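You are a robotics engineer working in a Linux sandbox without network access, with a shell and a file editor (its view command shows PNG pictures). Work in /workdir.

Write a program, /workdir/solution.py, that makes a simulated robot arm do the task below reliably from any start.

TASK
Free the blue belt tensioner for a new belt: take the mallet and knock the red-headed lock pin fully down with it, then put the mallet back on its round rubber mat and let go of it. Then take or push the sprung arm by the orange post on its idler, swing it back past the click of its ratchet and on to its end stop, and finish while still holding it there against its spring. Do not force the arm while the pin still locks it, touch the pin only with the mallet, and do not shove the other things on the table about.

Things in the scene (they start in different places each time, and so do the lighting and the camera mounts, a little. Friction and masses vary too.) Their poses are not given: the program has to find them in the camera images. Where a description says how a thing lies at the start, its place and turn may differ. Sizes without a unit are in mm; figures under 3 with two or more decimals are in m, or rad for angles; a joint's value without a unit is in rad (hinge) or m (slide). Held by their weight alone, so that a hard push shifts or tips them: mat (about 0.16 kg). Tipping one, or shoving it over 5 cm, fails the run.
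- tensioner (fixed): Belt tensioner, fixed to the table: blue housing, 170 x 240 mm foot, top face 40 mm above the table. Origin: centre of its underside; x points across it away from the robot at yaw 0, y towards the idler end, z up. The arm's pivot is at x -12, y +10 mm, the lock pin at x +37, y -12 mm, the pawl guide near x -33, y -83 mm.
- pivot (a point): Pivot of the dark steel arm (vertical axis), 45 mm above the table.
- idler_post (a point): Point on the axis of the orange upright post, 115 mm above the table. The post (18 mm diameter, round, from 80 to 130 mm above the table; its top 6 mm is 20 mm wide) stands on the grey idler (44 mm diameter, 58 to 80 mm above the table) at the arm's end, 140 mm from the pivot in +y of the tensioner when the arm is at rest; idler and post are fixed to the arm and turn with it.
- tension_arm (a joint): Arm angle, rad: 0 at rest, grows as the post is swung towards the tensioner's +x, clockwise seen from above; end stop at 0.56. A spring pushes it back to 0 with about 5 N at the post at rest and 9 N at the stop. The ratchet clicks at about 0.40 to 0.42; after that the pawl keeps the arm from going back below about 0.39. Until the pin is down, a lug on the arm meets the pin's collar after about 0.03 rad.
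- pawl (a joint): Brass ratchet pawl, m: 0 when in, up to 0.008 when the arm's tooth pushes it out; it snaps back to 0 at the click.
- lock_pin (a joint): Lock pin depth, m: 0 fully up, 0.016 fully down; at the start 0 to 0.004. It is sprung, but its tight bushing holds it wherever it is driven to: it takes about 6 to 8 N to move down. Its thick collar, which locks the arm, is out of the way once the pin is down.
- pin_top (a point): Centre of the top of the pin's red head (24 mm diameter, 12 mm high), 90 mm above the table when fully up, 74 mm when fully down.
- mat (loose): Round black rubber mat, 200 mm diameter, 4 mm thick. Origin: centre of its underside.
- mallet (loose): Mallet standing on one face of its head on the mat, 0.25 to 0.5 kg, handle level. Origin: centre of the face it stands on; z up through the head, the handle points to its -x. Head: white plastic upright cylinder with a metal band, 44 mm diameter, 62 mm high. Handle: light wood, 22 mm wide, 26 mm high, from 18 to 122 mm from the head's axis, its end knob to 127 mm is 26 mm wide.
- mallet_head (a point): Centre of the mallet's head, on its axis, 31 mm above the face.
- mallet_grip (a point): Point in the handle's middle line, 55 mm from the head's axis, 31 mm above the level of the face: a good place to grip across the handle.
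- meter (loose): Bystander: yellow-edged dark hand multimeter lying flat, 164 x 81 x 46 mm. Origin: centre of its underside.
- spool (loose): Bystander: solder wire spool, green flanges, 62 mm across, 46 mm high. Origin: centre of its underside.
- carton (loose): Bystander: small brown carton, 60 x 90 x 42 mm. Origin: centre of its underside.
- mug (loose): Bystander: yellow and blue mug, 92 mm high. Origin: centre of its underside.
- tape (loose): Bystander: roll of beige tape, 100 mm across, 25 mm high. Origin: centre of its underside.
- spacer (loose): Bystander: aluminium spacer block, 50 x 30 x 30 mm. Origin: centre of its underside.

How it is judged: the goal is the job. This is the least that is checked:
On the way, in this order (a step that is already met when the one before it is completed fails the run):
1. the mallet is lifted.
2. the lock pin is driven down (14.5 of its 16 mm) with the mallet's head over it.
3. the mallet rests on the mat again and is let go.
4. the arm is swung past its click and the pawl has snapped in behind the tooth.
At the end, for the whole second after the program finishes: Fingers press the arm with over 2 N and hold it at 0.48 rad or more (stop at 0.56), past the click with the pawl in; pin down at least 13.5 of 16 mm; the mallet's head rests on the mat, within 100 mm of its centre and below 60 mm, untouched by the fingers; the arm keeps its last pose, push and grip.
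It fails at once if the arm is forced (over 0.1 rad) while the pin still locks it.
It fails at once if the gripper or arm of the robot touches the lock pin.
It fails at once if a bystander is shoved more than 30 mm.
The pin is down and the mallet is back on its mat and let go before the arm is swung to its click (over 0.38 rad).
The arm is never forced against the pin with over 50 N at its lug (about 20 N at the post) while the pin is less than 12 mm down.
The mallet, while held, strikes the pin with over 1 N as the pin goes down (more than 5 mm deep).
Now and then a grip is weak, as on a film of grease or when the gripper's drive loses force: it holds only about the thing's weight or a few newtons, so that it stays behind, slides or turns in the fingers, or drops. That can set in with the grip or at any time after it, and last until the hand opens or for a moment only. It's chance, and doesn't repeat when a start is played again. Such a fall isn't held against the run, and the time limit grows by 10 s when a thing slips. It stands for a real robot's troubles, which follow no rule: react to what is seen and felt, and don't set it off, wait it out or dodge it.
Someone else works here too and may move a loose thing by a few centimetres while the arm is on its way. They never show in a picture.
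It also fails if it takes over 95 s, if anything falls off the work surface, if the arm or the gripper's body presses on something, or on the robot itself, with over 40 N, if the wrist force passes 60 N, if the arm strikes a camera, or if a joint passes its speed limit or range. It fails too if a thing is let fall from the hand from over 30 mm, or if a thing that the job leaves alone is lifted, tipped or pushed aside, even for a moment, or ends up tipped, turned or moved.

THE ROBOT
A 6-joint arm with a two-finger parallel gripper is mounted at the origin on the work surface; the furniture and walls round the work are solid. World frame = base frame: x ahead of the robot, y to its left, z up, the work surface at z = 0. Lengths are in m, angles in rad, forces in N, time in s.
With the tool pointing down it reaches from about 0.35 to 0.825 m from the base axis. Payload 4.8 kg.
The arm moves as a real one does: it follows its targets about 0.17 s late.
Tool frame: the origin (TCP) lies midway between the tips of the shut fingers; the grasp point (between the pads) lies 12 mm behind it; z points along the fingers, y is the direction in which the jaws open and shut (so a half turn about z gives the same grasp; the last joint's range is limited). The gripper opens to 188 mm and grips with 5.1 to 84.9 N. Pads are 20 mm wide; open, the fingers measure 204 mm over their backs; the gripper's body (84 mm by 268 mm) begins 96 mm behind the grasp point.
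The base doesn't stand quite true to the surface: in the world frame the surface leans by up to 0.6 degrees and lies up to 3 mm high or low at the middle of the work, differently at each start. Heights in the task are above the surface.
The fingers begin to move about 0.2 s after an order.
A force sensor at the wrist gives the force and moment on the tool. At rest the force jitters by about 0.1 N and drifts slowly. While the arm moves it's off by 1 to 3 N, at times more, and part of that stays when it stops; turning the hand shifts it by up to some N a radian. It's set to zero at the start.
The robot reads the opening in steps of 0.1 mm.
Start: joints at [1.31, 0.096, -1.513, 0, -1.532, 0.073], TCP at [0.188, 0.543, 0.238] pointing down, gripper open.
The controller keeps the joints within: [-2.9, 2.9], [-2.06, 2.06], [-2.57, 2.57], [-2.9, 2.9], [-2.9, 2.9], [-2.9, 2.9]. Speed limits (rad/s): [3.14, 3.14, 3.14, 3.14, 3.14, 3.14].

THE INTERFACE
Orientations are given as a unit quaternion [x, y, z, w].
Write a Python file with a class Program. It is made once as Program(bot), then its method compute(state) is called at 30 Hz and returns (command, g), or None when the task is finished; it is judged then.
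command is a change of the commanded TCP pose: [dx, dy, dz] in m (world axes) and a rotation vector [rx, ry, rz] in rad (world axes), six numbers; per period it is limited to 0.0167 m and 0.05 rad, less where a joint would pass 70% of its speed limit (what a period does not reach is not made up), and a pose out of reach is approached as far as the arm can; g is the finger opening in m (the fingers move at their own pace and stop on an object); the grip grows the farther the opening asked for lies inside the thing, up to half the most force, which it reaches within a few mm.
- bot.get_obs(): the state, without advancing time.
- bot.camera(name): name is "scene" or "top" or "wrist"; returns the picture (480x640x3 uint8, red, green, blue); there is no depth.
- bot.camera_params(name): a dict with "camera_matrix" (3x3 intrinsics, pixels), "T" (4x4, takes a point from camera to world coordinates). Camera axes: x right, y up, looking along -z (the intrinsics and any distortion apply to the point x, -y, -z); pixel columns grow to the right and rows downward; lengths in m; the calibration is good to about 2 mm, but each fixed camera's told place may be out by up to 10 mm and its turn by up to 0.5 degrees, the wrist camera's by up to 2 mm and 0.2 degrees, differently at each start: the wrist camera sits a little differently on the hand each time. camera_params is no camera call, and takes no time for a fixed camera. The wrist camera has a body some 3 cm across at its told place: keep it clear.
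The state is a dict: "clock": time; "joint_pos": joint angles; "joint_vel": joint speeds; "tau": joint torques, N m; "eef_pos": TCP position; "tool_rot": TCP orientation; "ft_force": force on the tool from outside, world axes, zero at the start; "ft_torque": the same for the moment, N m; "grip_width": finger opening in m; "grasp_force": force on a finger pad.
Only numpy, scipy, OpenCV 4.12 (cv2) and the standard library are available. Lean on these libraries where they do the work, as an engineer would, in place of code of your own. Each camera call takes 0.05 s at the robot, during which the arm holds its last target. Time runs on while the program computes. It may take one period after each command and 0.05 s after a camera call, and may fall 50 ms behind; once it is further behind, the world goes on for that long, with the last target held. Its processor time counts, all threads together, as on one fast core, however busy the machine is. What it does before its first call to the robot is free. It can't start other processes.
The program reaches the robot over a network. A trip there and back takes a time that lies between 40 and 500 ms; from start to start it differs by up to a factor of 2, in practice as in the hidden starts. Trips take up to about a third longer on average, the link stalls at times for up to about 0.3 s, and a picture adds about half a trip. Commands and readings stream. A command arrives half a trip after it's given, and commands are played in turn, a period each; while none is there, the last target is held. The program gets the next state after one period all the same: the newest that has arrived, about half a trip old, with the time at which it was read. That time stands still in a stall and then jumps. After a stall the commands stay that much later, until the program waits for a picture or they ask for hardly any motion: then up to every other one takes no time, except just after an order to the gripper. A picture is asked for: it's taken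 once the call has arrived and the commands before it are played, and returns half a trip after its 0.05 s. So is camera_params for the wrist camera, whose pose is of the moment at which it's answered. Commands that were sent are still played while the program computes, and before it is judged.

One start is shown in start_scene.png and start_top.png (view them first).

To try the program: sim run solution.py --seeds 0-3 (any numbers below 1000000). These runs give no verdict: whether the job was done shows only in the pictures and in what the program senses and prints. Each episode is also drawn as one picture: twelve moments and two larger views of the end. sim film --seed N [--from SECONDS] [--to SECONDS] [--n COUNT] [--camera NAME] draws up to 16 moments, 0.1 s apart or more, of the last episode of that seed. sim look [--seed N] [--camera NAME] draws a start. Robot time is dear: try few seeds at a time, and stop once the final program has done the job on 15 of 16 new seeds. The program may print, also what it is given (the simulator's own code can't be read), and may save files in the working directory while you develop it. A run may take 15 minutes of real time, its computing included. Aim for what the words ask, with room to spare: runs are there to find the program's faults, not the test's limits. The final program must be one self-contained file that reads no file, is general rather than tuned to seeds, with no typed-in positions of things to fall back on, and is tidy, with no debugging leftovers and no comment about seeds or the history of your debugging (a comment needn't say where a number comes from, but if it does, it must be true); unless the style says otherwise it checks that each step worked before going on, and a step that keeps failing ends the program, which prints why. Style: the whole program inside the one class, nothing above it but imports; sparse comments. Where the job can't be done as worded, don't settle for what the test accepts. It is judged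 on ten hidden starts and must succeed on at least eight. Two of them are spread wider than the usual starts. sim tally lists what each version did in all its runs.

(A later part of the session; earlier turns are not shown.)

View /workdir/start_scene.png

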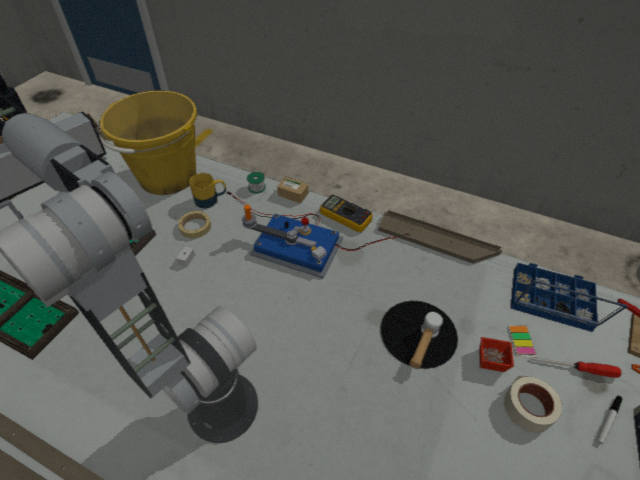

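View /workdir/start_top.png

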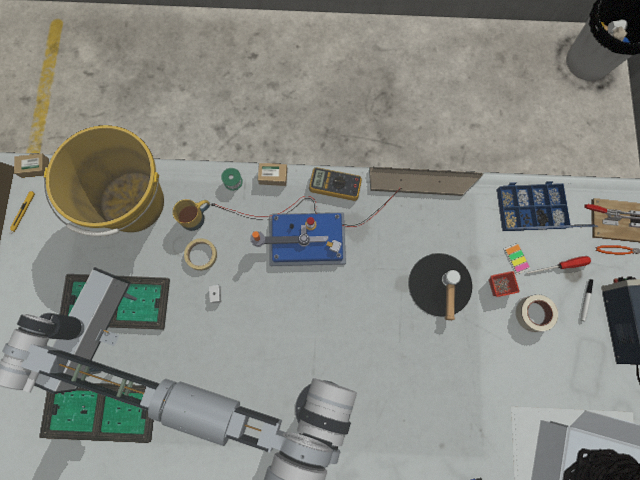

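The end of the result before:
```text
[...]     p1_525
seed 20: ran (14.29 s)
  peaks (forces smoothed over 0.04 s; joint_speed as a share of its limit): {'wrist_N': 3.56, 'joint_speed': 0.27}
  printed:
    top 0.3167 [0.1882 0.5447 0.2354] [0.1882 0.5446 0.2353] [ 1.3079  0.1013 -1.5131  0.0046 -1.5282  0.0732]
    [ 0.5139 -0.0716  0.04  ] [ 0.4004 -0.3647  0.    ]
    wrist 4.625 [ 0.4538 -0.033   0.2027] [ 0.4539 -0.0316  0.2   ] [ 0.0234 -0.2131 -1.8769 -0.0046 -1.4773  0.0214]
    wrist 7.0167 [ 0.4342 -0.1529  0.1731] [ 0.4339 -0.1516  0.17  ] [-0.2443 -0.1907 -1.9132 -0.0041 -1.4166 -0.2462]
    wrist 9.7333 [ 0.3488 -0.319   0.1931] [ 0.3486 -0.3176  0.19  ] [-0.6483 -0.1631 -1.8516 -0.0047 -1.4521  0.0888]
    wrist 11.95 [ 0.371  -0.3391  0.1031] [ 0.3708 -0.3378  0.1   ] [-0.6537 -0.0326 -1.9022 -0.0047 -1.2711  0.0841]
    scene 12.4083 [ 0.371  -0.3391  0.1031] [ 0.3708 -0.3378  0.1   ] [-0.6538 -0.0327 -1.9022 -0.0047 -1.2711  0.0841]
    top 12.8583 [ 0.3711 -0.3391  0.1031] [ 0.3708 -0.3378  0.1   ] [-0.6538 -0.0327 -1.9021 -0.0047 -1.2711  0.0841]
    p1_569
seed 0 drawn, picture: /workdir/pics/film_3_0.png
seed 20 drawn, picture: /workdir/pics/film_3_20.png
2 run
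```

```bash
cd /workdir; ls . d; sim tally; python3 -c "
import cv2,numpy as np,pickle
rows=[]
for t in ('525','569'):
    L,P=pickle.load(open(f'd/p1_{t}.pkl','rb'))
    rows.append(np.vstack([p[1][...,::-1] for p in P if p[0]=='wrist']))
cv2.imwrite('m.png',np.hstack(rows))"
```

View /workdir/m.png

```text
.:
base.py
d
m.png
p0.py
p1.py
pics
start_scene.png
start_top.png

d:
p0.pkl
p1_525.pkl
p1_569.pkl
version 1, p0.py: 1 runs, on seeds 0; peak wrist force 4 N, highest fall 0 mm, largest shift of a thing to be left alone 0 mm
version 2, p1.py: 2 runs, on seeds 0,20; peak wrist force 4 N, highest fall 0 mm, largest shift of a thing to be left alone 0 mm
The program as it stands hasn't run.
```

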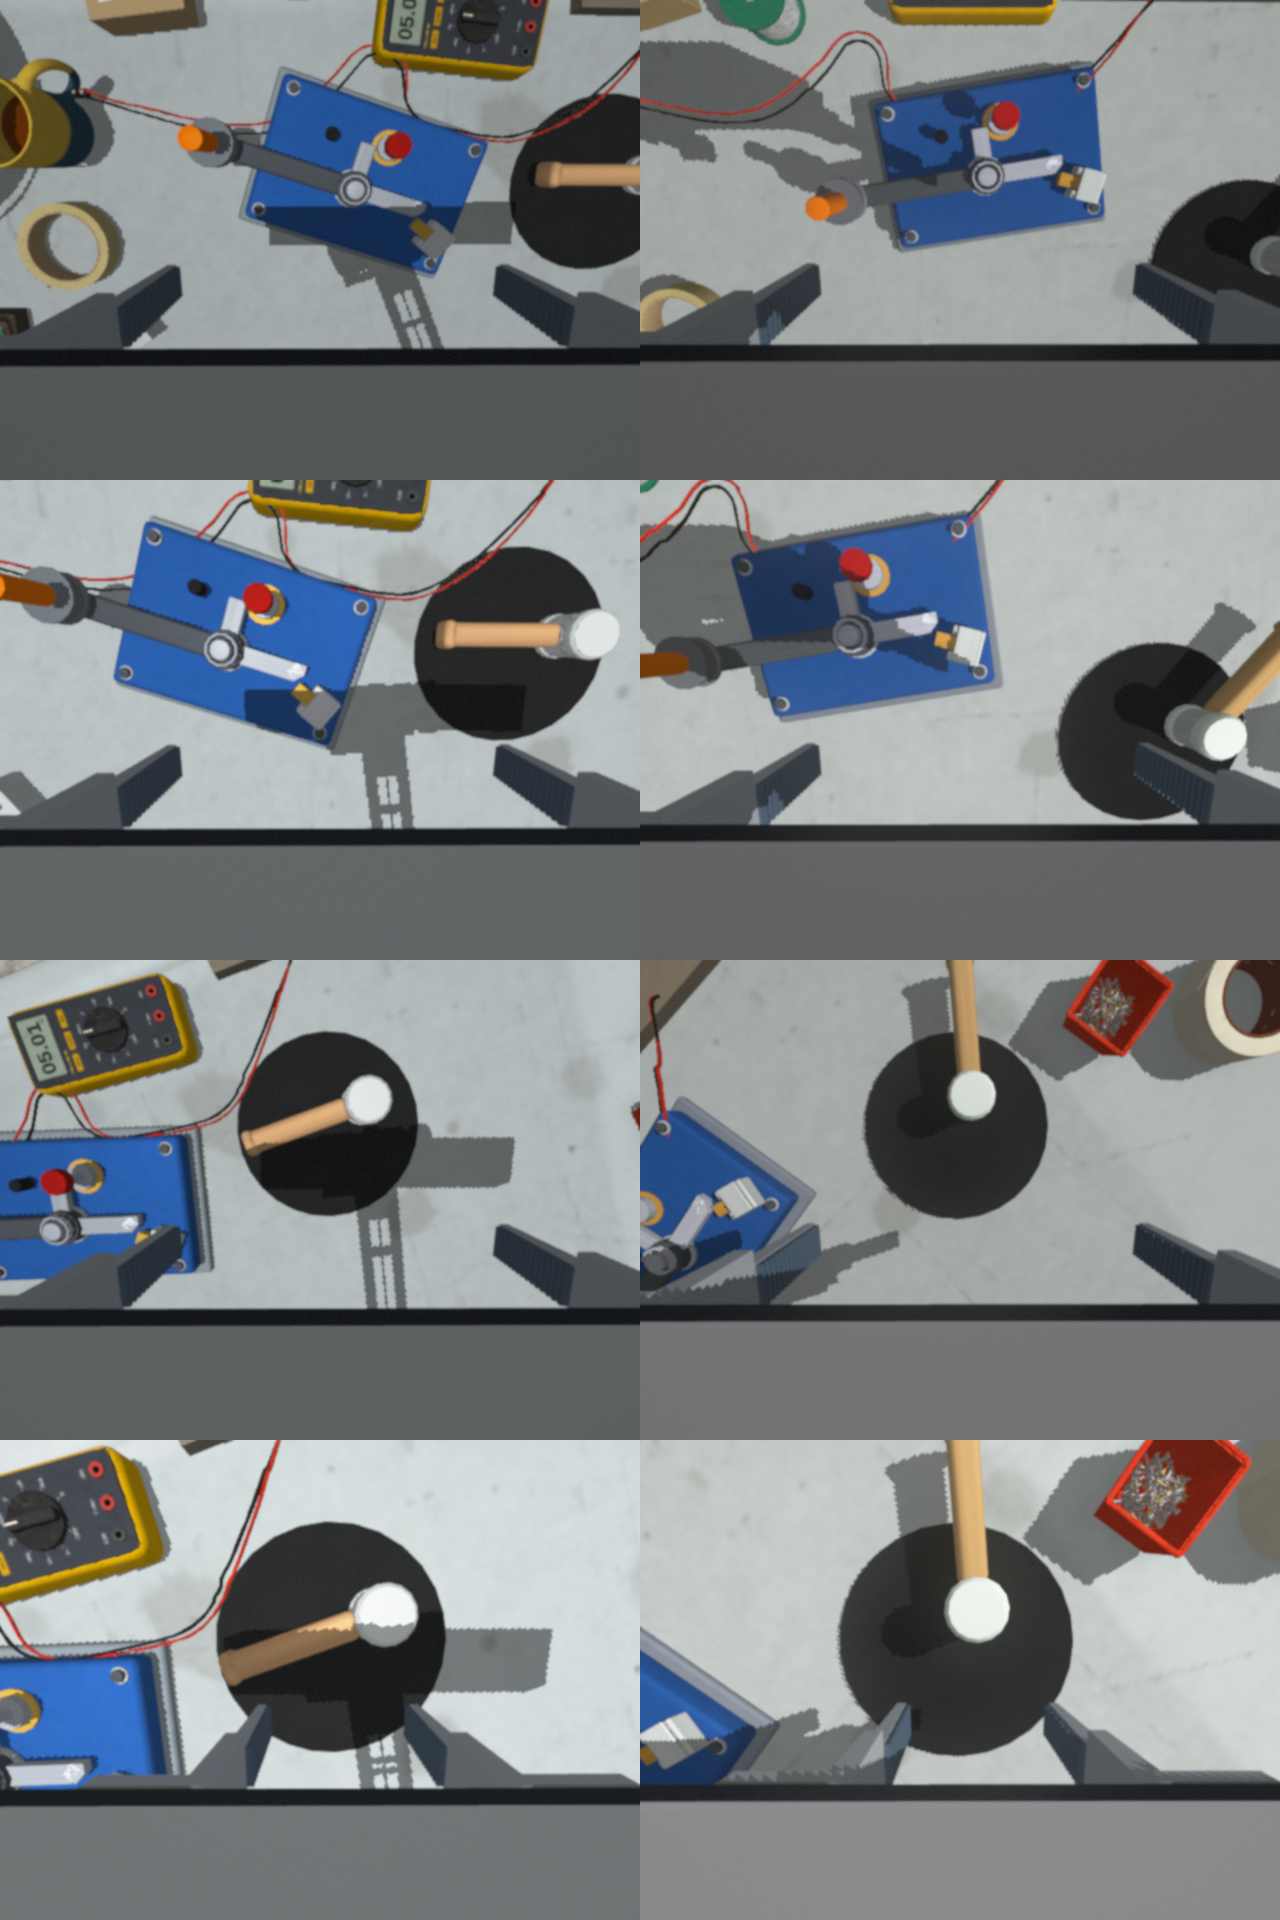

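```bash
cd /workdir; cat > a1.py <<'E'
import cv2,numpy as np,pickle
from scipy.spatial.transform import Rotation as R
np.set_printoptions(precision=4,suppress=True,linewidth=200)
C=[]
for t in ('525','569'):
    L,P=pickle.load(open(f'd/p1_{t}.pkl','rb'))
    for c,im,p,o in P:
        if c=='wrist':
            T=np.eye(4);T[:3,:3]=R.from_quat(o['tool_rot']).as_matrix();T[:3,3]=o['eef_pos']
            H=np.linalg.inv(T)@p['T']; print(H[:3,3],R.from_matrix(H[:3,:3]).as_rotvec(),p['camera_matrix'][[0,0,1],[0,2,2]])
    if t=='525':
        for l in L[95:170:2]: print(round(l['clock'],2),(l['eef_pos']-l['cmd'])*1e3-[1.8,.8,6.2],l['ft_force'],l['ft_torque'])
        for l in L[-60::4]: print(l['clock'],l['g'],l['grip_width'])
        C+=[P[1][1][60:220,160:440],P[4][1][110:270,180:460]]
    else: C+=[P[1][1][80:240,150:430],P[2][1][130:290,360:640]]
C=[cv2.resize(c,None,fx=3,fy=3,interpolation=cv2.INTER_CUBIC)[...,::-1] for c in C]
cv2.imwrite('m.png',np.vstack([np.hstack(C[:2]),np.hstack(C[2:])]))
E
python3 a1.py; python3 -c "import matplotlib; print('mpl')"
```

View /workdir/m.png

```text
[ 0.066  -0.0111 -0.2029] [2.11   2.1088 0.2225] [349.9629 318.6968 239.8608]
[ 0.066  -0.0111 -0.2029] [2.11   2.1088 0.2225] [349.9629 318.6968 239.8608]
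[ 0.066  -0.0111 -0.2029] [2.11   2.1088 0.2226] [349.9629 318.6968 239.8608]
[ 0.066  -0.0111 -0.2029] [2.11   2.1088 0.2226] [349.9629 318.6968 239.8608]
4.42 [ 2.9209 17.6409  4.4118] [ 0.3607 -0.033  -1.8832] [ 0.0037 -0.001   0.0039]
4.48 [ 5.4674 32.8227  8.2269] [ 0.3534 -0.0997 -1.9784] [-0.0056 -0.0035  0.0041]
4.56 [ 8.4433 50.6648 12.6888] [ 0.5139 -0.1641 -1.9376] [-0.0149 -0.007  -0.0028]
4.62 [11.5687 69.4215 17.3768] [ 0.3619 -0.3706 -1.8578] [-0.0283 -0.0013 -0.0114]
4.69 [14.5488 87.3025 21.8488] [ 0.2806 -0.2959 -1.8416] [-0.0114 -0.0089 -0.0065]
4.75 [ 17.0297 102.2424  25.3227] [ 0.3092 -0.4517 -0.8222] [ 0.0053 -0.0124 -0.0148]
4.82 [ 18.4215 112.4341  25.7244] [ 1.3126  0.1331 -2.1227] [ 0.0411 -0.0795 -0.0137]
4.89 [ 17.428  110.838   24.3901] [ 1.2947 -1.294  -1.0514] [-0.1084 -0.066   0.0008]
4.95 [ 16.1343 102.0403  22.5368] [ 0.7674  1.8872 -1.5506] [ 0.1774  0.0025 -0.0079]
5.03 [13.958  85.5667 18.972 ] [ 1.3788  0.0377 -1.8076] [ 0.0379 -0.0346  0.0038]
5.08 [11.7382 70.969  15.4888] [ 0.6525 -0.2084 -3.0528] [ 0.0145 -0.0115  0.0008]
5.16 [ 8.6792 51.366  10.7573] [-1.0667 -1.6238 -3.8038] [-0.0542 -0.0141 -0.0104]
5.22 [ 5.9841 34.7677  6.7127] [ 1.8034 -2.0185 -1.8219] [-0.0338 -0.0021  0.0006]
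5.28 [ 3.8862 21.2307  3.7065] [ 1.1335 -1.4184 -2.5177] [-0.0519 -0.0112 -0.0133]
5.35 [1.4979 7.5559 1.2714] [ 1.1159 -4.778  -1.1302] [-0.4982 -0.0541 -0.0218]
5.42 [-2.1757  3.6138 -0.2987] [-2.6527  0.8654 -2.2213] [0.1393 0.2622 0.0022]
5.49 [-1.515   0.5556 -0.4565] [ 0.8757 -3.3913 -1.202 ] [-0.3167 -0.0651 -0.0297]
5.55 [-1.2084  0.325  -0.4257] [ 0.5844  0.1525 -1.574 ] [ 0.045  -0.017  -0.0045]
5.62 [-0.8424  0.0724 -0.2783] [ 0.3984 -0.1479 -1.8005] [-0.0156 -0.0113 -0.0168]
5.68 [-0.6348  0.0964 -0.1838] [ 0.7152 -0.3416 -1.6074] [-0.021  -0.0115  0.0024]
5.76 [-0.4578  0.1233 -0.1134] [ 0.682  -0.5086 -1.7905] [-0.0262 -0.0187 -0.0282]
5.83 [-0.3276  0.137  -0.0543] [ 0.6091 -0.3514 -1.8542] [-0.0139 -0.0191  0.0055]
5.88 [-0.2474  0.1454 -0.0236] [ 0.6489 -0.3599 -1.7115] [-0.0197 -0.0237 -0.0031]
5.96 [-0.1845  0.7727 -0.0867] [ 0.6428 -0.2697 -1.9282] [-0.0191 -0.0276 -0.0057]
6.9 [-0.0171  5.325  -0.5916] [ 0.5404 -0.3233 -1.5936] [-0.0164 -0.026  -0.0035]
6.97 [-0.1432 14.6383 -1.7457] [ 0.4961 -0.227  -1.8583] [-0.0204 -0.0211 -0.0146]
7.03 [-0.2889 27.9871 -3.3402] [ 0.6267 -0.0985 -1.8734] [-0.0117 -0.0117 -0.0023]
7.09 [-0.4487 44.4926 -5.311 ] [ 0.4478 -0.0108 -1.8882] [-0.0147 -0.0063 -0.0165]
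7.16 [-0.6527 63.2547 -7.5638] [ 0.5967 -0.0135 -1.6927] [-0.0025 -0.0023 -0.0063]
7.22 [-0.8484 83.1757 -9.9368] [ 0.5655 -0.1085 -1.7862] [-0.0172 -0.0095 -0.001 ]
7.29 [ -1.0725 103.0751 -12.3535] [ 0.4039  0.1201 -1.9771] [ 0.0096  0.0024 -0.0067]
7.36 [ -1.2691 121.3401 -14.6038] [ 0.6694 -0.0647 -1.741 ] [ 0.0178 -0.0072 -0.0154]
7.43 [ -0.9826 131.883  -16.5492] [ 0.5499  0.41   -1.6656] [-0.0137 -0.0305  0.1351]
7.49 [ -1.0877 137.0063 -18.1774] [ 0.4688  2.6435 -0.9353] [ 0.2149 -0.0107 -0.004 ]
7.57 [ -1.4883 131.4176 -17.7231] [ 0.7723  1.1146 -3.2603] [ 0.0752  0.0181 -0.0046]
7.63 [ -1.066  120.1843 -15.1594] [-0.1345  0.2841 -1.8161] [ 0.0428  0.0014 -0.0072]
7.69 [ -0.6355 105.1825 -12.9412] [-0.6836  0.547  -1.071 ] [ 0.0272 -0.0155 -0.0032]
7.76 [ -0.2924  86.2714 -10.5533] [-0.0133  0.3418 -0.6346] [-0.0068 -0.0134 -0.0038]
8.2333 0.188 0.18803199999999998
8.3667 0.188 0.18803199999999998
8.4917 0.188 0.18803199999999998
8.6333 0.188 0.18803199999999998
9.6417 0.08 0.18803199999999998
9.775 0.08 0.18803199999999998
9.9167 0.08 0.18803199999999998
10.05 0.08 0.18803199999999998
10.175 0.08 0.17981599999999998
10.3083 0.08 0.149968
10.45 0.08 0.11585599999999999
10.575 0.08 0.08684
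10.7167 0.08 0.08039199999999999
10.85 0.08 0.07997599999999999
10.975 0.08 0.07997599999999999
[ 0.066  -0.0111 -0.2029] [2.11   2.1088 0.2226] [349.9629 318.6968 239.8608]
[ 0.066  -0.0111 -0.2029] [2.11   2.1088 0.2226] [349.9629 318.6968 239.8608]
[ 0.066  -0.0111 -0.2029] [2.11   2.1088 0.2225] [349.9629 318.6968 239.8608]
[ 0.066  -0.0111 -0.2029] [2.11   2.1089 0.2225] [349.9629 318.6968 239.8608]
Traceback (most recent call last):
  File "<string>", line 1, in <module>
    import matplotlib; print('mpl')
    ^^^^^^^^^^^^^^^^^
ModuleNotFoundError: No module named 'matplotlib'
```

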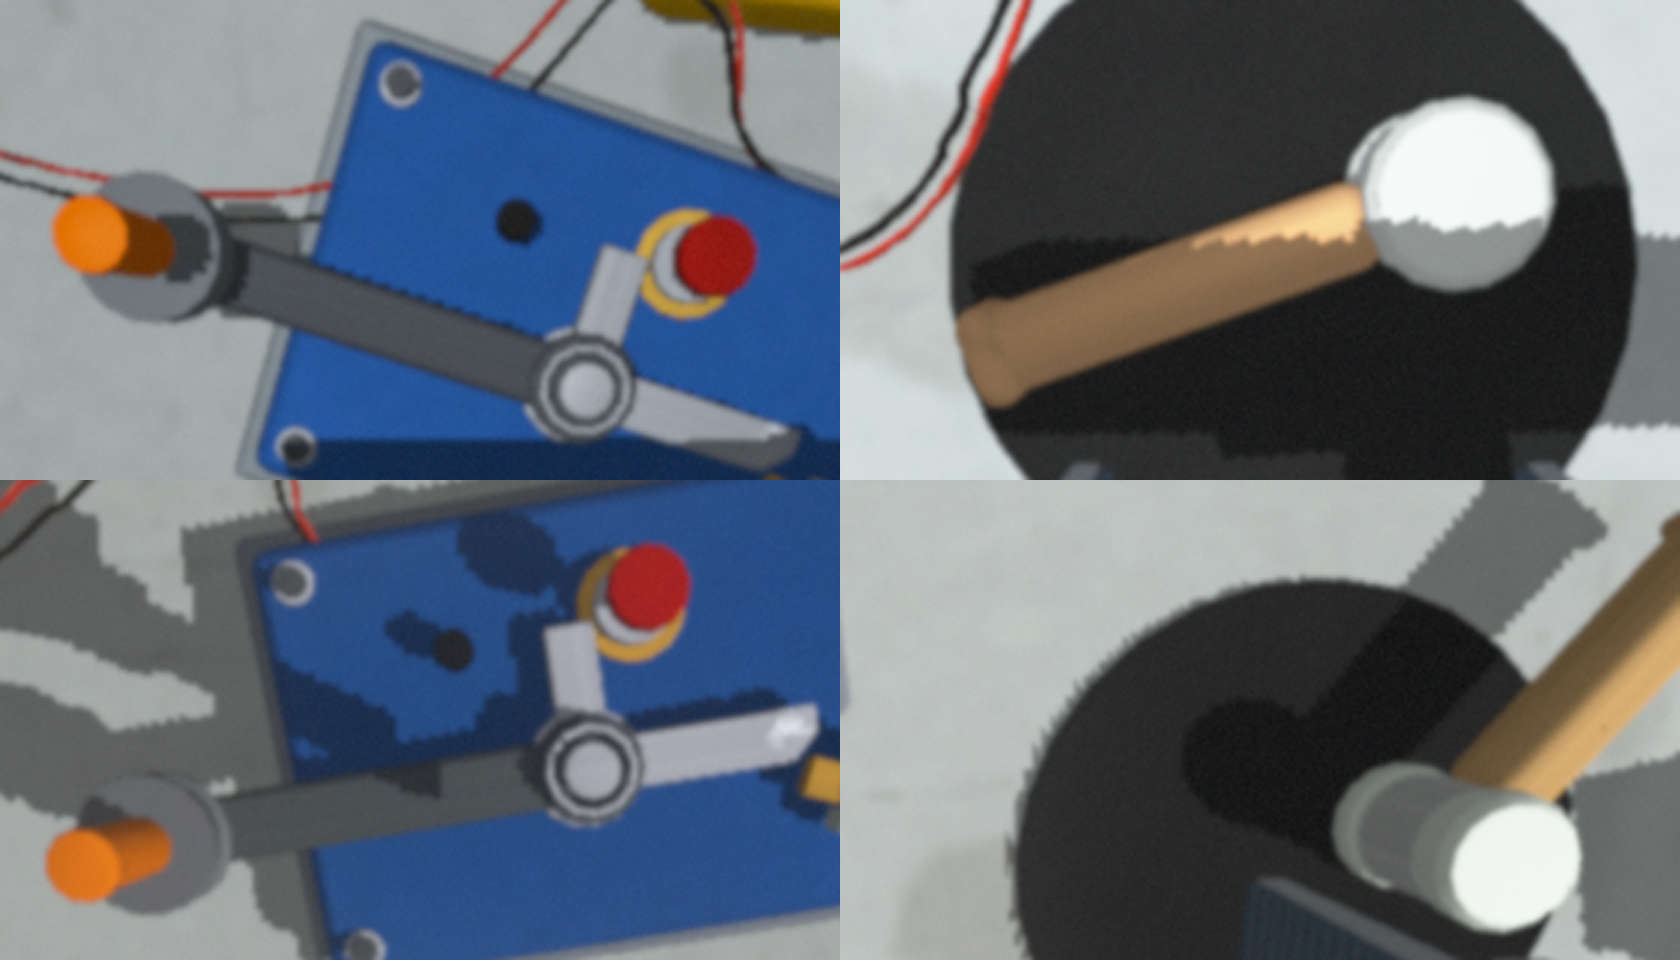

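```bash
cd /workdir; cat > vis.py <<'E'
    # ---------------------------------------------------------------- geometry

    @staticmethod
    def heading(yaw):
        return np.array([np.cos(yaw), np.sin(yaw), 0.0])

    @staticmethod
    def wrap(angle):
        return (angle + np.pi) % (2 * np.pi) - np.pi

    @staticmethod
    def disc(x, y, radius):
        a = np.linspace(0, 2 * np.pi, 32, endpoint=False)
        return np.c_[x + radius * np.cos(a), y + radius * np.sin(a)]

    @staticmethod
    def strip(x0, x1, half_width):
        return np.array([[x0, -half_width], [x1, -half_width], [x1, half_width], [x0, half_width]])

    @staticmethod
    def prism(shape, z0, z1):
        return np.vstack([np.insert(shape, 2, z, axis=1) for z in (z0, z1)])

    @staticmethod
    def bar(x0, x1, half_width, half_height, bevel=0.004):
        corners = (half_width, half_height - bevel), (half_width - bevel, half_height)
        return np.array([[x, i * y, j * z] for x in (x0, x1) for y, z in corners
                         for i in (-1, 1) for j in (-1, 1)])

    @staticmethod
    def place(pose, points):
        """Model points in the world; a pose is x, y, z, yaw, pitch, roll."""
        return Rotation.from_euler("ZYX", pose[3:6]).apply(points) + pose[:3]

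    @staticmethod
    def project(view, points):
        q = points @ view.P[:, :3].T + view.P[:, 3]
        return q[..., :2] / q[..., 2:]

    # ------------------------------------------------------------------ vision

    def make_view(self, picture, K, T, rows):
        """Projection and colour maps of a picture, white-balanced on the grey table."""
        rgb = cv2.GaussianBlur(picture[:rows].astype(np.float32), (0, 0), 0.7)
        sample = rgb[::4, ::4].reshape(-1, 3)
        grey = sample[np.ptp(sample, axis=1) <= 0.2 * sample.max(axis=1)]
        rgb /= np.median(grey[grey[:, 1] >= np.median(grey[:, 1])], axis=0)
        hue, sat, val = cv2.split(cv2.cvtColor(rgb, cv2.COLOR_RGB2HSV))

        def colour(centre, spread, sat_min, sat_max=1.0):
            off = np.abs((hue - centre + 180) % 360 - 180)
            return np.float32((off < spread) & (sat > sat_min) & (sat <= sat_max) & (val > 0.25))

        return SimpleNamespace(
            P=K @ np.diag([1, -1, -1]) @ np.linalg.inv(T)[:3], rgb=rgb,
            blue=colour(218, 20, 0.4), red=colour(358, 14, 0.45), orange=colour(25, 13, 0.55),
            wood=colour(36, 24, 0.2, 0.7), white=np.clip(rgb.min(axis=2), 0, 1.3),
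            dark=np.clip(1 - val, 0, 0.6) * (sat < 0.4))

    def search(self, view, layers, centre, radius, step, turns, count=1):
        """Best (score, x, y, yaw) for a template of (map, height, [(polygon, weight)]) layers."""
        half = int(max(np.linalg.norm(shape, axis=1).max()
                       for _, _, shapes in layers for shape, _ in shapes) / step) + 2
        reach = int(radius / step)
        size = 2 * (reach + half) + 1
        x0, y0 = np.asarray(centre[:2]) - step * (reach + half)
        plans = [cv2.warpPerspective(image, view.P @ [[step, 0, x0], [0, step, y0], [0, 0, z], [0, 0, 1]],
                                     (size, size), flags=cv2.INTER_LINEAR | cv2.WARP_INVERSE_MAP)
                 for image, z, _ in layers]
        offsets = step * np.arange(-reach, reach + 1)
        xs, ys = np.meshgrid(centre[0] + offsets, centre[1] + offsets)
        in_reach = (np.hypot(xs, ys) > 0.28) & (np.hypot(xs, ys) < 0.88)
        found = []
        for yaw in np.arange(turns) * 2 * np.pi / turns:
            turn = np.array([[np.cos(yaw), np.sin(yaw)], [-np.sin(yaw), np.cos(yaw)]])
            score = 0
            for plan, (_, _, shapes) in zip(plans, layers):
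                template = np.zeros((2 * half + 1, 2 * half + 1), np.float32)
                for shape, weight in shapes:
                    corners = np.int32(np.rint(16 * (shape @ turn / step + half)))
                    area = cv2.fillConvexPoly(np.zeros_like(template), corners, 1, shift=4)
                    template += weight * area / area.sum()
                score = score + cv2.matchTemplate(plan, template, cv2.TM_CCORR)
            best = np.argmax(np.where(in_reach, score, -np.inf))
            found.append((score.flat[best], xs.flat[best], ys.flat[best], yaw))
        peaks = [f for i, f in enumerate(found) if f[0] >= max(found[i - 1][0], found[(i + 1) % turns][0])]
        return sorted(peaks, reverse=True)[:count]

    def outline(self, view, parts, pose):
        """Model points, pixels, normals and colour weights along the silhouette of convex parts."""
        pixels = [self.project(view, self.place(pose, points)) for points, _ in parts]
        hulls = [cv2.convexHull(np.float32(uv), returnPoints=False).ravel() for uv in pixels]
        rows = []
        for i, (points, weights) in enumerate(parts):
            loop = np.r_[hulls[i], hulls[i][0]]
            sides = np.diff(pixels[i][loop], axis=0)
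            lengths = np.linalg.norm(sides, axis=1) + 1e-9
            arc = np.r_[0, np.cumsum(lengths)]
            at = np.arange(1.0, arc[-1], 3.0)
            side = np.searchsorted(arc, at) - 1
            model = np.column_stack([np.interp(at, arc, axis) for axis in points[loop].T])
            normal = sides[side, ::-1] * [1, -1] / lengths[side, None]
            uv = self.project(view, self.place(pose, model))
            keep = np.all((uv > 4) & (uv < np.array(view.rgb.shape[1::-1]) - 5), axis=1)
            for j in set(range(len(parts))) - {i}:
                other = np.float32(pixels[j][hulls[j]])
                keep &= np.array([cv2.pointPolygonTest(other, tuple(q), True) < -1 for q in uv])
            rows.append(np.c_[model, uv, normal, np.tile(weights, (len(at), 1))][keep])
        return np.split(np.vstack(rows), [3, 5, 7], axis=1)

    def edges(self, view, parts, pose, reach):
        """Colour edges within reach pixels of the silhouette, and how many were looked for."""
        model, uv, normal, weights = self.outline(view, parts, pose)
        if not len(uv):
            return model, uv, normal, 0
        steps = np.arange(-reach - 1, reach + 1.1, 0.25)
        grid = np.float32(uv[:, None] + steps[:, None] * normal[:, None])
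        samples = cv2.remap(view.rgb, grid, None, cv2.INTER_CUBIC, borderMode=cv2.BORDER_REPLICATE)
        profile = np.einsum("nsc,nc->ns", samples, weights)
        drop, steps = profile[:, :-8] - profile[:, 8:], steps[4:-4]
        best = np.argmax(drop * (1 - 0.4 * (steps / reach) ** 4), axis=1)
        good = drop[np.arange(len(best)), best] > 0.04
        return model[good], (uv + steps[best, None] * normal)[good], normal[good], len(uv)

    def fit(self, views, parts, guess, spread, reaches=(9, 6, 4, 3)):
        """Pose that lays the silhouette on the edges, and the share of it that they confirm."""
        guess, spread = np.array(guess, float), np.array(spread, float)
        basis = np.diag(spread)[spread > 0]
        x = np.zeros(len(basis))

        def misses(x, found):
            pose = guess + x @ basis
            return np.concatenate([np.sum((self.project(view, self.place(pose, model)) - uv) * normal, axis=1)
                                   for view, (model, uv, normal, _) in zip(views, found)])

        for reach in reaches:
            found = [self.edges(view, parts, guess + x @ basis, reach) for view in views]
            if sum(len(f[0]) for f in found) < 10:
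                return guess, 0.0
            x = least_squares(lambda x: np.r_[misses(x, found), x], x, loss="cauchy",
                              f_scale=reach / 4, max_nfev=6).x
        return guess + x @ basis, np.sum(np.abs(misses(x, found)) < 1.2) / sum(f[3] for f in found)

    def spot_tensioner(self, view, centre, radius, step):
        layers = [(view.blue, 0.04, [(self.strip(-0.078, 0.078, 0.112), 2), (self.strip(-0.1, 0.1, 0.135), -1)]),
                  (view.red, 0.085, [(self.disc(*self.PIN, 0.011), 0.5)]),
                  (view.orange, 0.115, [(self.disc(*self.POST, 0.011), 0.5)])]
        score, x, y, yaw = self.search(view, layers, centre, radius, step, 60)[0]
        return np.array([x, y, 0, yaw, 0, 0]) if score > 1.0 else None

    def spot_mat(self, view, centre, radius):
        layers = [(view.dark, 0.004, [(self.disc(0, 0, 0.098), 3), (self.disc(0, 0, 0.12), -3)])]
        score, x, y, _ = self.search(view, layers, centre, radius, 0.004, 1)[0]
        return np.array([x, y]) if score > 0.15 else None

    def spot_mallet(self, view, centre, radius, height=0.035):
        """Likely mallet poses, best first."""
        layers = [(view.wood, height + 0.008, [(self.strip(-0.125, -0.026, 0.010), 1.6),
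                                               (self.strip(-0.14, -0.005, 0.024), -1.6)]),
                  (view.white, height + 0.025, [(self.disc(0, 0, 0.02), 1.5), (self.disc(0, 0, 0.034), -1.2)])]
        return [np.array([x, y, height, yaw, 0, 0])
                for score, x, y, yaw in self.search(view, layers, centre, radius, 0.003, 60, 2) if score > 0.65]

    def fit_tensioner(self, view, guess):
        """Tensioner pose and pin depth, from the post, the pin's head and the yellow ring round its foot."""
        post = [(self.prism(self.disc(0, 0, 0.009), 0.08, 0.124), (1, 0, -1.5)),
                (self.prism(self.disc(0, 0, 0.010), 0.124, 0.13), (1, 0, -1.5))]
        ring = [(self.prism(self.disc(0, 0, 0.019), 0.040, 0.041), (0, 1, -1))]
        head = [(self.prism(self.disc(0, 0, 0.012), 0.078, 0.09), (1, -1.5, 0))]
        parts = [(points + [*at, 0], colour) for group, at in ((post, self.POST), (ring, self.PIN))
                 for points, colour in group]
        pose, support = self.fit([view], parts, guess, [0.01, 0.01, 0.004, 0.1, 0, 0], (12, 8, 5, 3, 3))
        foot = np.r_[self.place(pose, [*self.PIN, -0.008]), 0, 0, 0]
        pin, pin_support = self.fit([view], head, foot, [0, 0, 0.02, 0, 0, 0])
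        print('sup',support,pin_support)
        return (pose, pose[2] - pin[2]) if support > 0.5 and pin_support > 0.5 else (None, None)

    def mallet_parts(self):
        return [(self.prism(self.disc(0, 0, 0.022), -0.030, 0.030), (0, 0.3, 0.7)),
                (self.bar(-0.122, -0.018, 0.011, 0.013), (1, 0, -1)),
                (self.bar(-0.127, -0.116, 0.013, 0.015), (1, 0, -1))]
E
cat > head.py <<'E'
from types import SimpleNamespace

import cv2
import numpy as np
from scipy.optimize import least_squares
from scipy.spatial.transform import Rotation


class Program:
    PIN = (0.037, -0.012)
    POST = (-0.012, 0.150)
E
cat > t1.py <<'E'
exec(open('head.py').read()+open('vis.py').read())
import pickle,time
cv2.setNumThreads(1)
np.set_printoptions(precision=4,suppress=True,linewidth=200)
s=Program()
def draw(im,v,parts,pose,c=(0,255,0)):
    for q in s.outline(v,parts,pose)[1]: im[int(round(q[1])),int(round(q[0]))]=c
p=pickle.load(open('d/p0.pkl','rb'))['top'][1]
out=[]
for i in list(range(1,7))+list(range(8,32)):
    im=cv2.imread(f'pics/look_{i}.png'); t0=time.process_time()
    v=s.make_view(im[...,::-1],p['camera_matrix'],p['T'],480)
    t=s.spot_tensioner(v,(0,0),.88,.006); m=s.spot_mat(v,(0,0),.88); k=s.spot_mallet(v,m,.1)
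    print(i,t,m,len(k),time.process_time()-t0)
    for q in ([*s.PIN,.09],[*s.POST,.13]): cv2.circle(im,np.int32(s.project(v,s.place(t,q))),6,(0,255,0))
    cv2.circle(im,np.int32(s.project(v,np.r_[m,0])),31,(0,255,0))
    if k: draw(im,v,s.mallet_parts(),k[0],(0,0,255))
    out.append(im[170:330,190:510])
cv2.imwrite('m.png',np.vstack([np.hstack(out[k:k+5]) for k in range(0,30,5)]))
for tg in ('525','569'):
    L,P=pickle.load(open(f'd/p1_{tg}.pkl','rb'))
    V=[s.make_view(im,p['camera_matrix'],p['T'],340 if c=='wrist' else 480) for c,im,p,o in P]
    t=s.spot_tensioner(V[0],(0,0),.88,.006); m=s.spot_mat(V[0],(0,0),.88); k=s.spot_mallet(V[0],m,.1); print(t,m,k)
    for v in V[1:3]:
        t0=time.process_time()
        t2=s.spot_tensioner(v,t,.04,.003); print(t2,s.fit_tensioner(v,t2),time.process_time()-t0)
    for v in V[2:5]:
        t0=time.process_time()
        print(s.spot_mat(v,m,.08))
        for g in s.spot_mallet(v,k[0],.1): print(g,s.fit([v],s.mallet_parts(),g,[.01,.01,.004,.1,0,0]),time.process_time()-t0)
E
OMP_NUM_THREADS=1 python3 t1.py
```

View /workdir/m.png

```text
1 [0.552  0.198  0.     0.1047 0.     0.    ] [ 0.468 -0.208] 2 0.33766929900000003
2 [0.522  0.06   0.     6.1785 0.     0.    ] [ 0.564 -0.208] 2 0.323745488
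3 [ 0.558  -0.03    0.      0.2094  0.      0.    ] [ 0.56 -0.32] 2 0.329907838
4 [0.552  0.15   0.     6.0737 0.     0.    ] [ 0.496 -0.372] 2 0.335938077
5 [0.516 0.21  0.    0.    0.    0.   ] [ 0.484 -0.36 ] 2 0.3471798639999999
6 [0.57  0.138 0.    0.    0.    0.   ] [ 0.556 -0.172] 2 0.3378817190000003
8 [0.474  0.156  0.     0.2094 0.     0.    ] [ 0.456 -0.192] 2 0.3376571199999998
9 [0.456 0.12  0.    0.    0.    0.   ] [ 0.54  -0.284] 2 0.3498127389999999
10 [0.48   0.126  0.     0.4189 0.     0.    ] [ 0.472 -0.212] 2 0.34995583900000016
11 [0.522 0.12  0.    5.969 0.    0.   ] [ 0.464 -0.308] 2 0.34444238999999977
12 [0.54   0.072  0.     5.8643 0.     0.    ] [ 0.404 -0.168] 2 0.3586925810000001
13 [0.528  0.228  0.     6.0737 0.     0.    ] [ 0.52  -0.248] 2 0.35633821799999943
14 [0.564 0.006 0.    5.969 0.    0.   ] [ 0.476 -0.276] 2 0.34560298199999995
15 [0.552  0.036  0.     6.1785 0.     0.    ] [ 0.496 -0.404] 2 0.35357659399999974
16 [0.558  0.216  0.     6.0737 0.     0.    ] [ 0.536 -0.348] 2 0.35274668300000034
17 [0.546 0.138 0.    0.    0.    0.   ] [ 0.532 -0.26 ] 2 0.34093391399999984
18 [0.498  0.102  0.     0.1047 0.     0.    ] [ 0.468 -0.2  ] 2 0.35029856899999956
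19 [0.486  0.186  0.     0.3142 0.     0.    ] [ 0.52  -0.244] 2 0.3582291610000006
20 [0.48   0.084  0.     6.1785 0.     0.    ] [ 0.516 -0.336] 2 0.3409817249999998
21 [ 0.552  -0.024   0.      0.3142  0.      0.    ] [ 0.456 -0.328] 2 0.35191916199999973
22 [0.474  0.036  0.     6.0737 0.     0.    ] [ 0.424 -0.292] 2 0.346228483
23 [0.498  0.132  0.     0.3142 0.     0.    ] [ 0.512 -0.264] 2 0.3416679060000005
24 [0.546  0.15   0.     6.0737 0.     0.    ] [ 0.54  -0.216] 2 0.33809978999999935
25 [0.552  0.024  0.     6.0737 0.     0.    ] [ 0.436 -0.348] 2 0.3525194419999984
26 [ 0.522  -0.078   0.      5.7596  0.      0.    ] [ 0.592 -0.34 ] 2 0.343069388
27 [ 0.552  -0.03    0.      0.1047  0.      0.    ] [ 0.54  -0.284] 2 0.3455872710000012
28 [0.522 0.114 0.    5.969 0.    0.   ] [ 0.568 -0.208] 2 0.3463808729999993
29 [0.51   0.078  0.     5.8643 0.     0.    ] [ 0.416 -0.252] 2 0.3450575810000007
30 [0.486  0.024  0.     6.1785 0.     0.    ] [ 0.504 -0.292] 2 0.34904106599999984
31 [0.48   0.156  0.     0.5236 0.     0.    ] [ 0.496 -0.344] 2 0.3487165360000013
[0.522 0.09  0.    5.969 0.    0.   ] [ 0.512 -0.184] [array([ 0.524 , -0.226 ,  0.035 ,  4.7124,  0.    ,  0.    ]), array([ 0.53  , -0.085 ,  0.035 ,  1.4661,  0.    ,  0.    ])]
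sup 0.5394736842105263 0.6666666666666666
[0.516 0.09  0.    5.969 0.    0.   ] (array([0.5164, 0.0872, 0.0049, 5.9796, 0.    , 0.    ]), np.float64(0.012277391098850775)) 0.16257593099999923
sup 0.813953488372093 0.7272727272727273
[0.516 0.087 0.    5.969 0.    0.   ] (array([0.5157, 0.0906, 0.0045, 5.9789, 0.    , 0.    ]), np.float64(0.013463831237889388)) 0.16133907799999925
[ 0.508 -0.184]
[ 0.521  -0.226   0.035   4.7124  0.      0.    ] (array([ 0.5199, -0.2284,  0.029 ,  4.7064,  0.    ,  0.    ]), np.float64(0.8723404255319149)) 0.13447103700000085
[ 0.623 -0.229  0.035  5.969  0.     0.   ] (array([ 0.6362, -0.2148,  0.0338,  6.111 ,  0.    ,  0.    ]), np.float64(0.1323529411764706)) 0.14948872999999985
[ 0.504 -0.18 ]
[ 0.518  -0.223   0.035   4.7124  0.      0.    ] (array([ 0.5179, -0.2232,  0.0341,  4.708 ,  0.    ,  0.    ]), np.float64(0.9918032786885246)) 0.1362754699999993
[ 0.518  -0.223   0.035   2.0944  0.      0.    ] (array([ 0.5179, -0.2233,  0.0332,  2.0904,  0.    ,  0.    ]), np.float64(0.2868217054263566)) 0.15031985100000078
[ 0.504 -0.184]
[ 0.518  -0.223   0.035   4.7124  0.      0.    ] (array([ 0.5175, -0.2239,  0.0334,  4.7089,  0.    ,  0.    ]), np.float64(0.9754601226993865)) 0.14007127500000038
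[ 0.518  -0.226   0.035   2.4086  0.      0.    ] (array([ 0.5175, -0.224 ,  0.0326,  2.4361,  0.    ,  0.    ]), np.float64(0.3081761006289308)) 0.1547330880000004
[ 0.522  -0.072   0.      0.2094  0.      0.    ] [ 0.4   -0.364] [array([ 0.418 , -0.4   ,  0.035 ,  2.5133,  0.    ,  0.    ]), array([ 0.418 , -0.4   ,  0.035 ,  5.7596,  0.    ,  0.    ])]
sup 0.6923076923076923 0.8709677419354839
[ 0.525  -0.057   0.      0.2094  0.      0.    ] (array([ 0.5246, -0.0586,  0.0035,  0.1743,  0.    ,  0.    ]), np.float64(0.01103454218821289)) 0.17161135499999958
sup 0.6790123456790124 0.7027027027027027
[ 0.525  -0.06    0.      0.2094  0.      0.    ] (array([ 0.5228, -0.0556,  0.002 ,  0.1745,  0.    ,  0.    ]), np.float64(0.006878987278904384)) 0.1552609890000003
[ 0.404 -0.348]
[ 0.415 -0.391  0.035  2.618  0.     0.   ] (array([ 0.4154, -0.3924,  0.0281,  2.4799,  0.    ,  0.    ]), np.float64(0.9487179487179487)) 0.1208952159999992
[ 0.415  -0.394   0.035   3.2463  0.      0.    ] (array([ 0.4145, -0.3942,  0.0256,  3.2786,  0.    ,  0.    ]), np.float64(0.3972602739726027)) 0.13365150599999964
[ 0.4   -0.348]
[ 0.415  -0.382   0.035   2.5133  0.      0.    ] (array([ 0.4163, -0.3838,  0.0227,  2.5015,  0.    ,  0.    ]), np.float64(0.8333333333333334)) 0.12591896400000024
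[ 0.418  -0.385   0.035   5.7596  0.      0.    ] (array([ 0.4175, -0.3862,  0.0112,  5.7649,  0.    ,  0.    ]), np.float64(0.3185840707964602)) 0.137247781000001
[ 0.4   -0.348]
[ 0.415  -0.382   0.035   2.5133  0.      0.    ] (array([ 0.4167, -0.3823,  0.0354,  2.4908,  0.    ,  0.    ]), np.float64(0.9455782312925171)) 0.12195671799999985
[ 0.415 -0.382  0.035  5.236  0.     0.   ] (array([ 0.4153, -0.384 ,  0.0235,  5.1756,  0.    ,  0.    ]), np.float64(0.3422818791946309)) 0.13443264700000057
```

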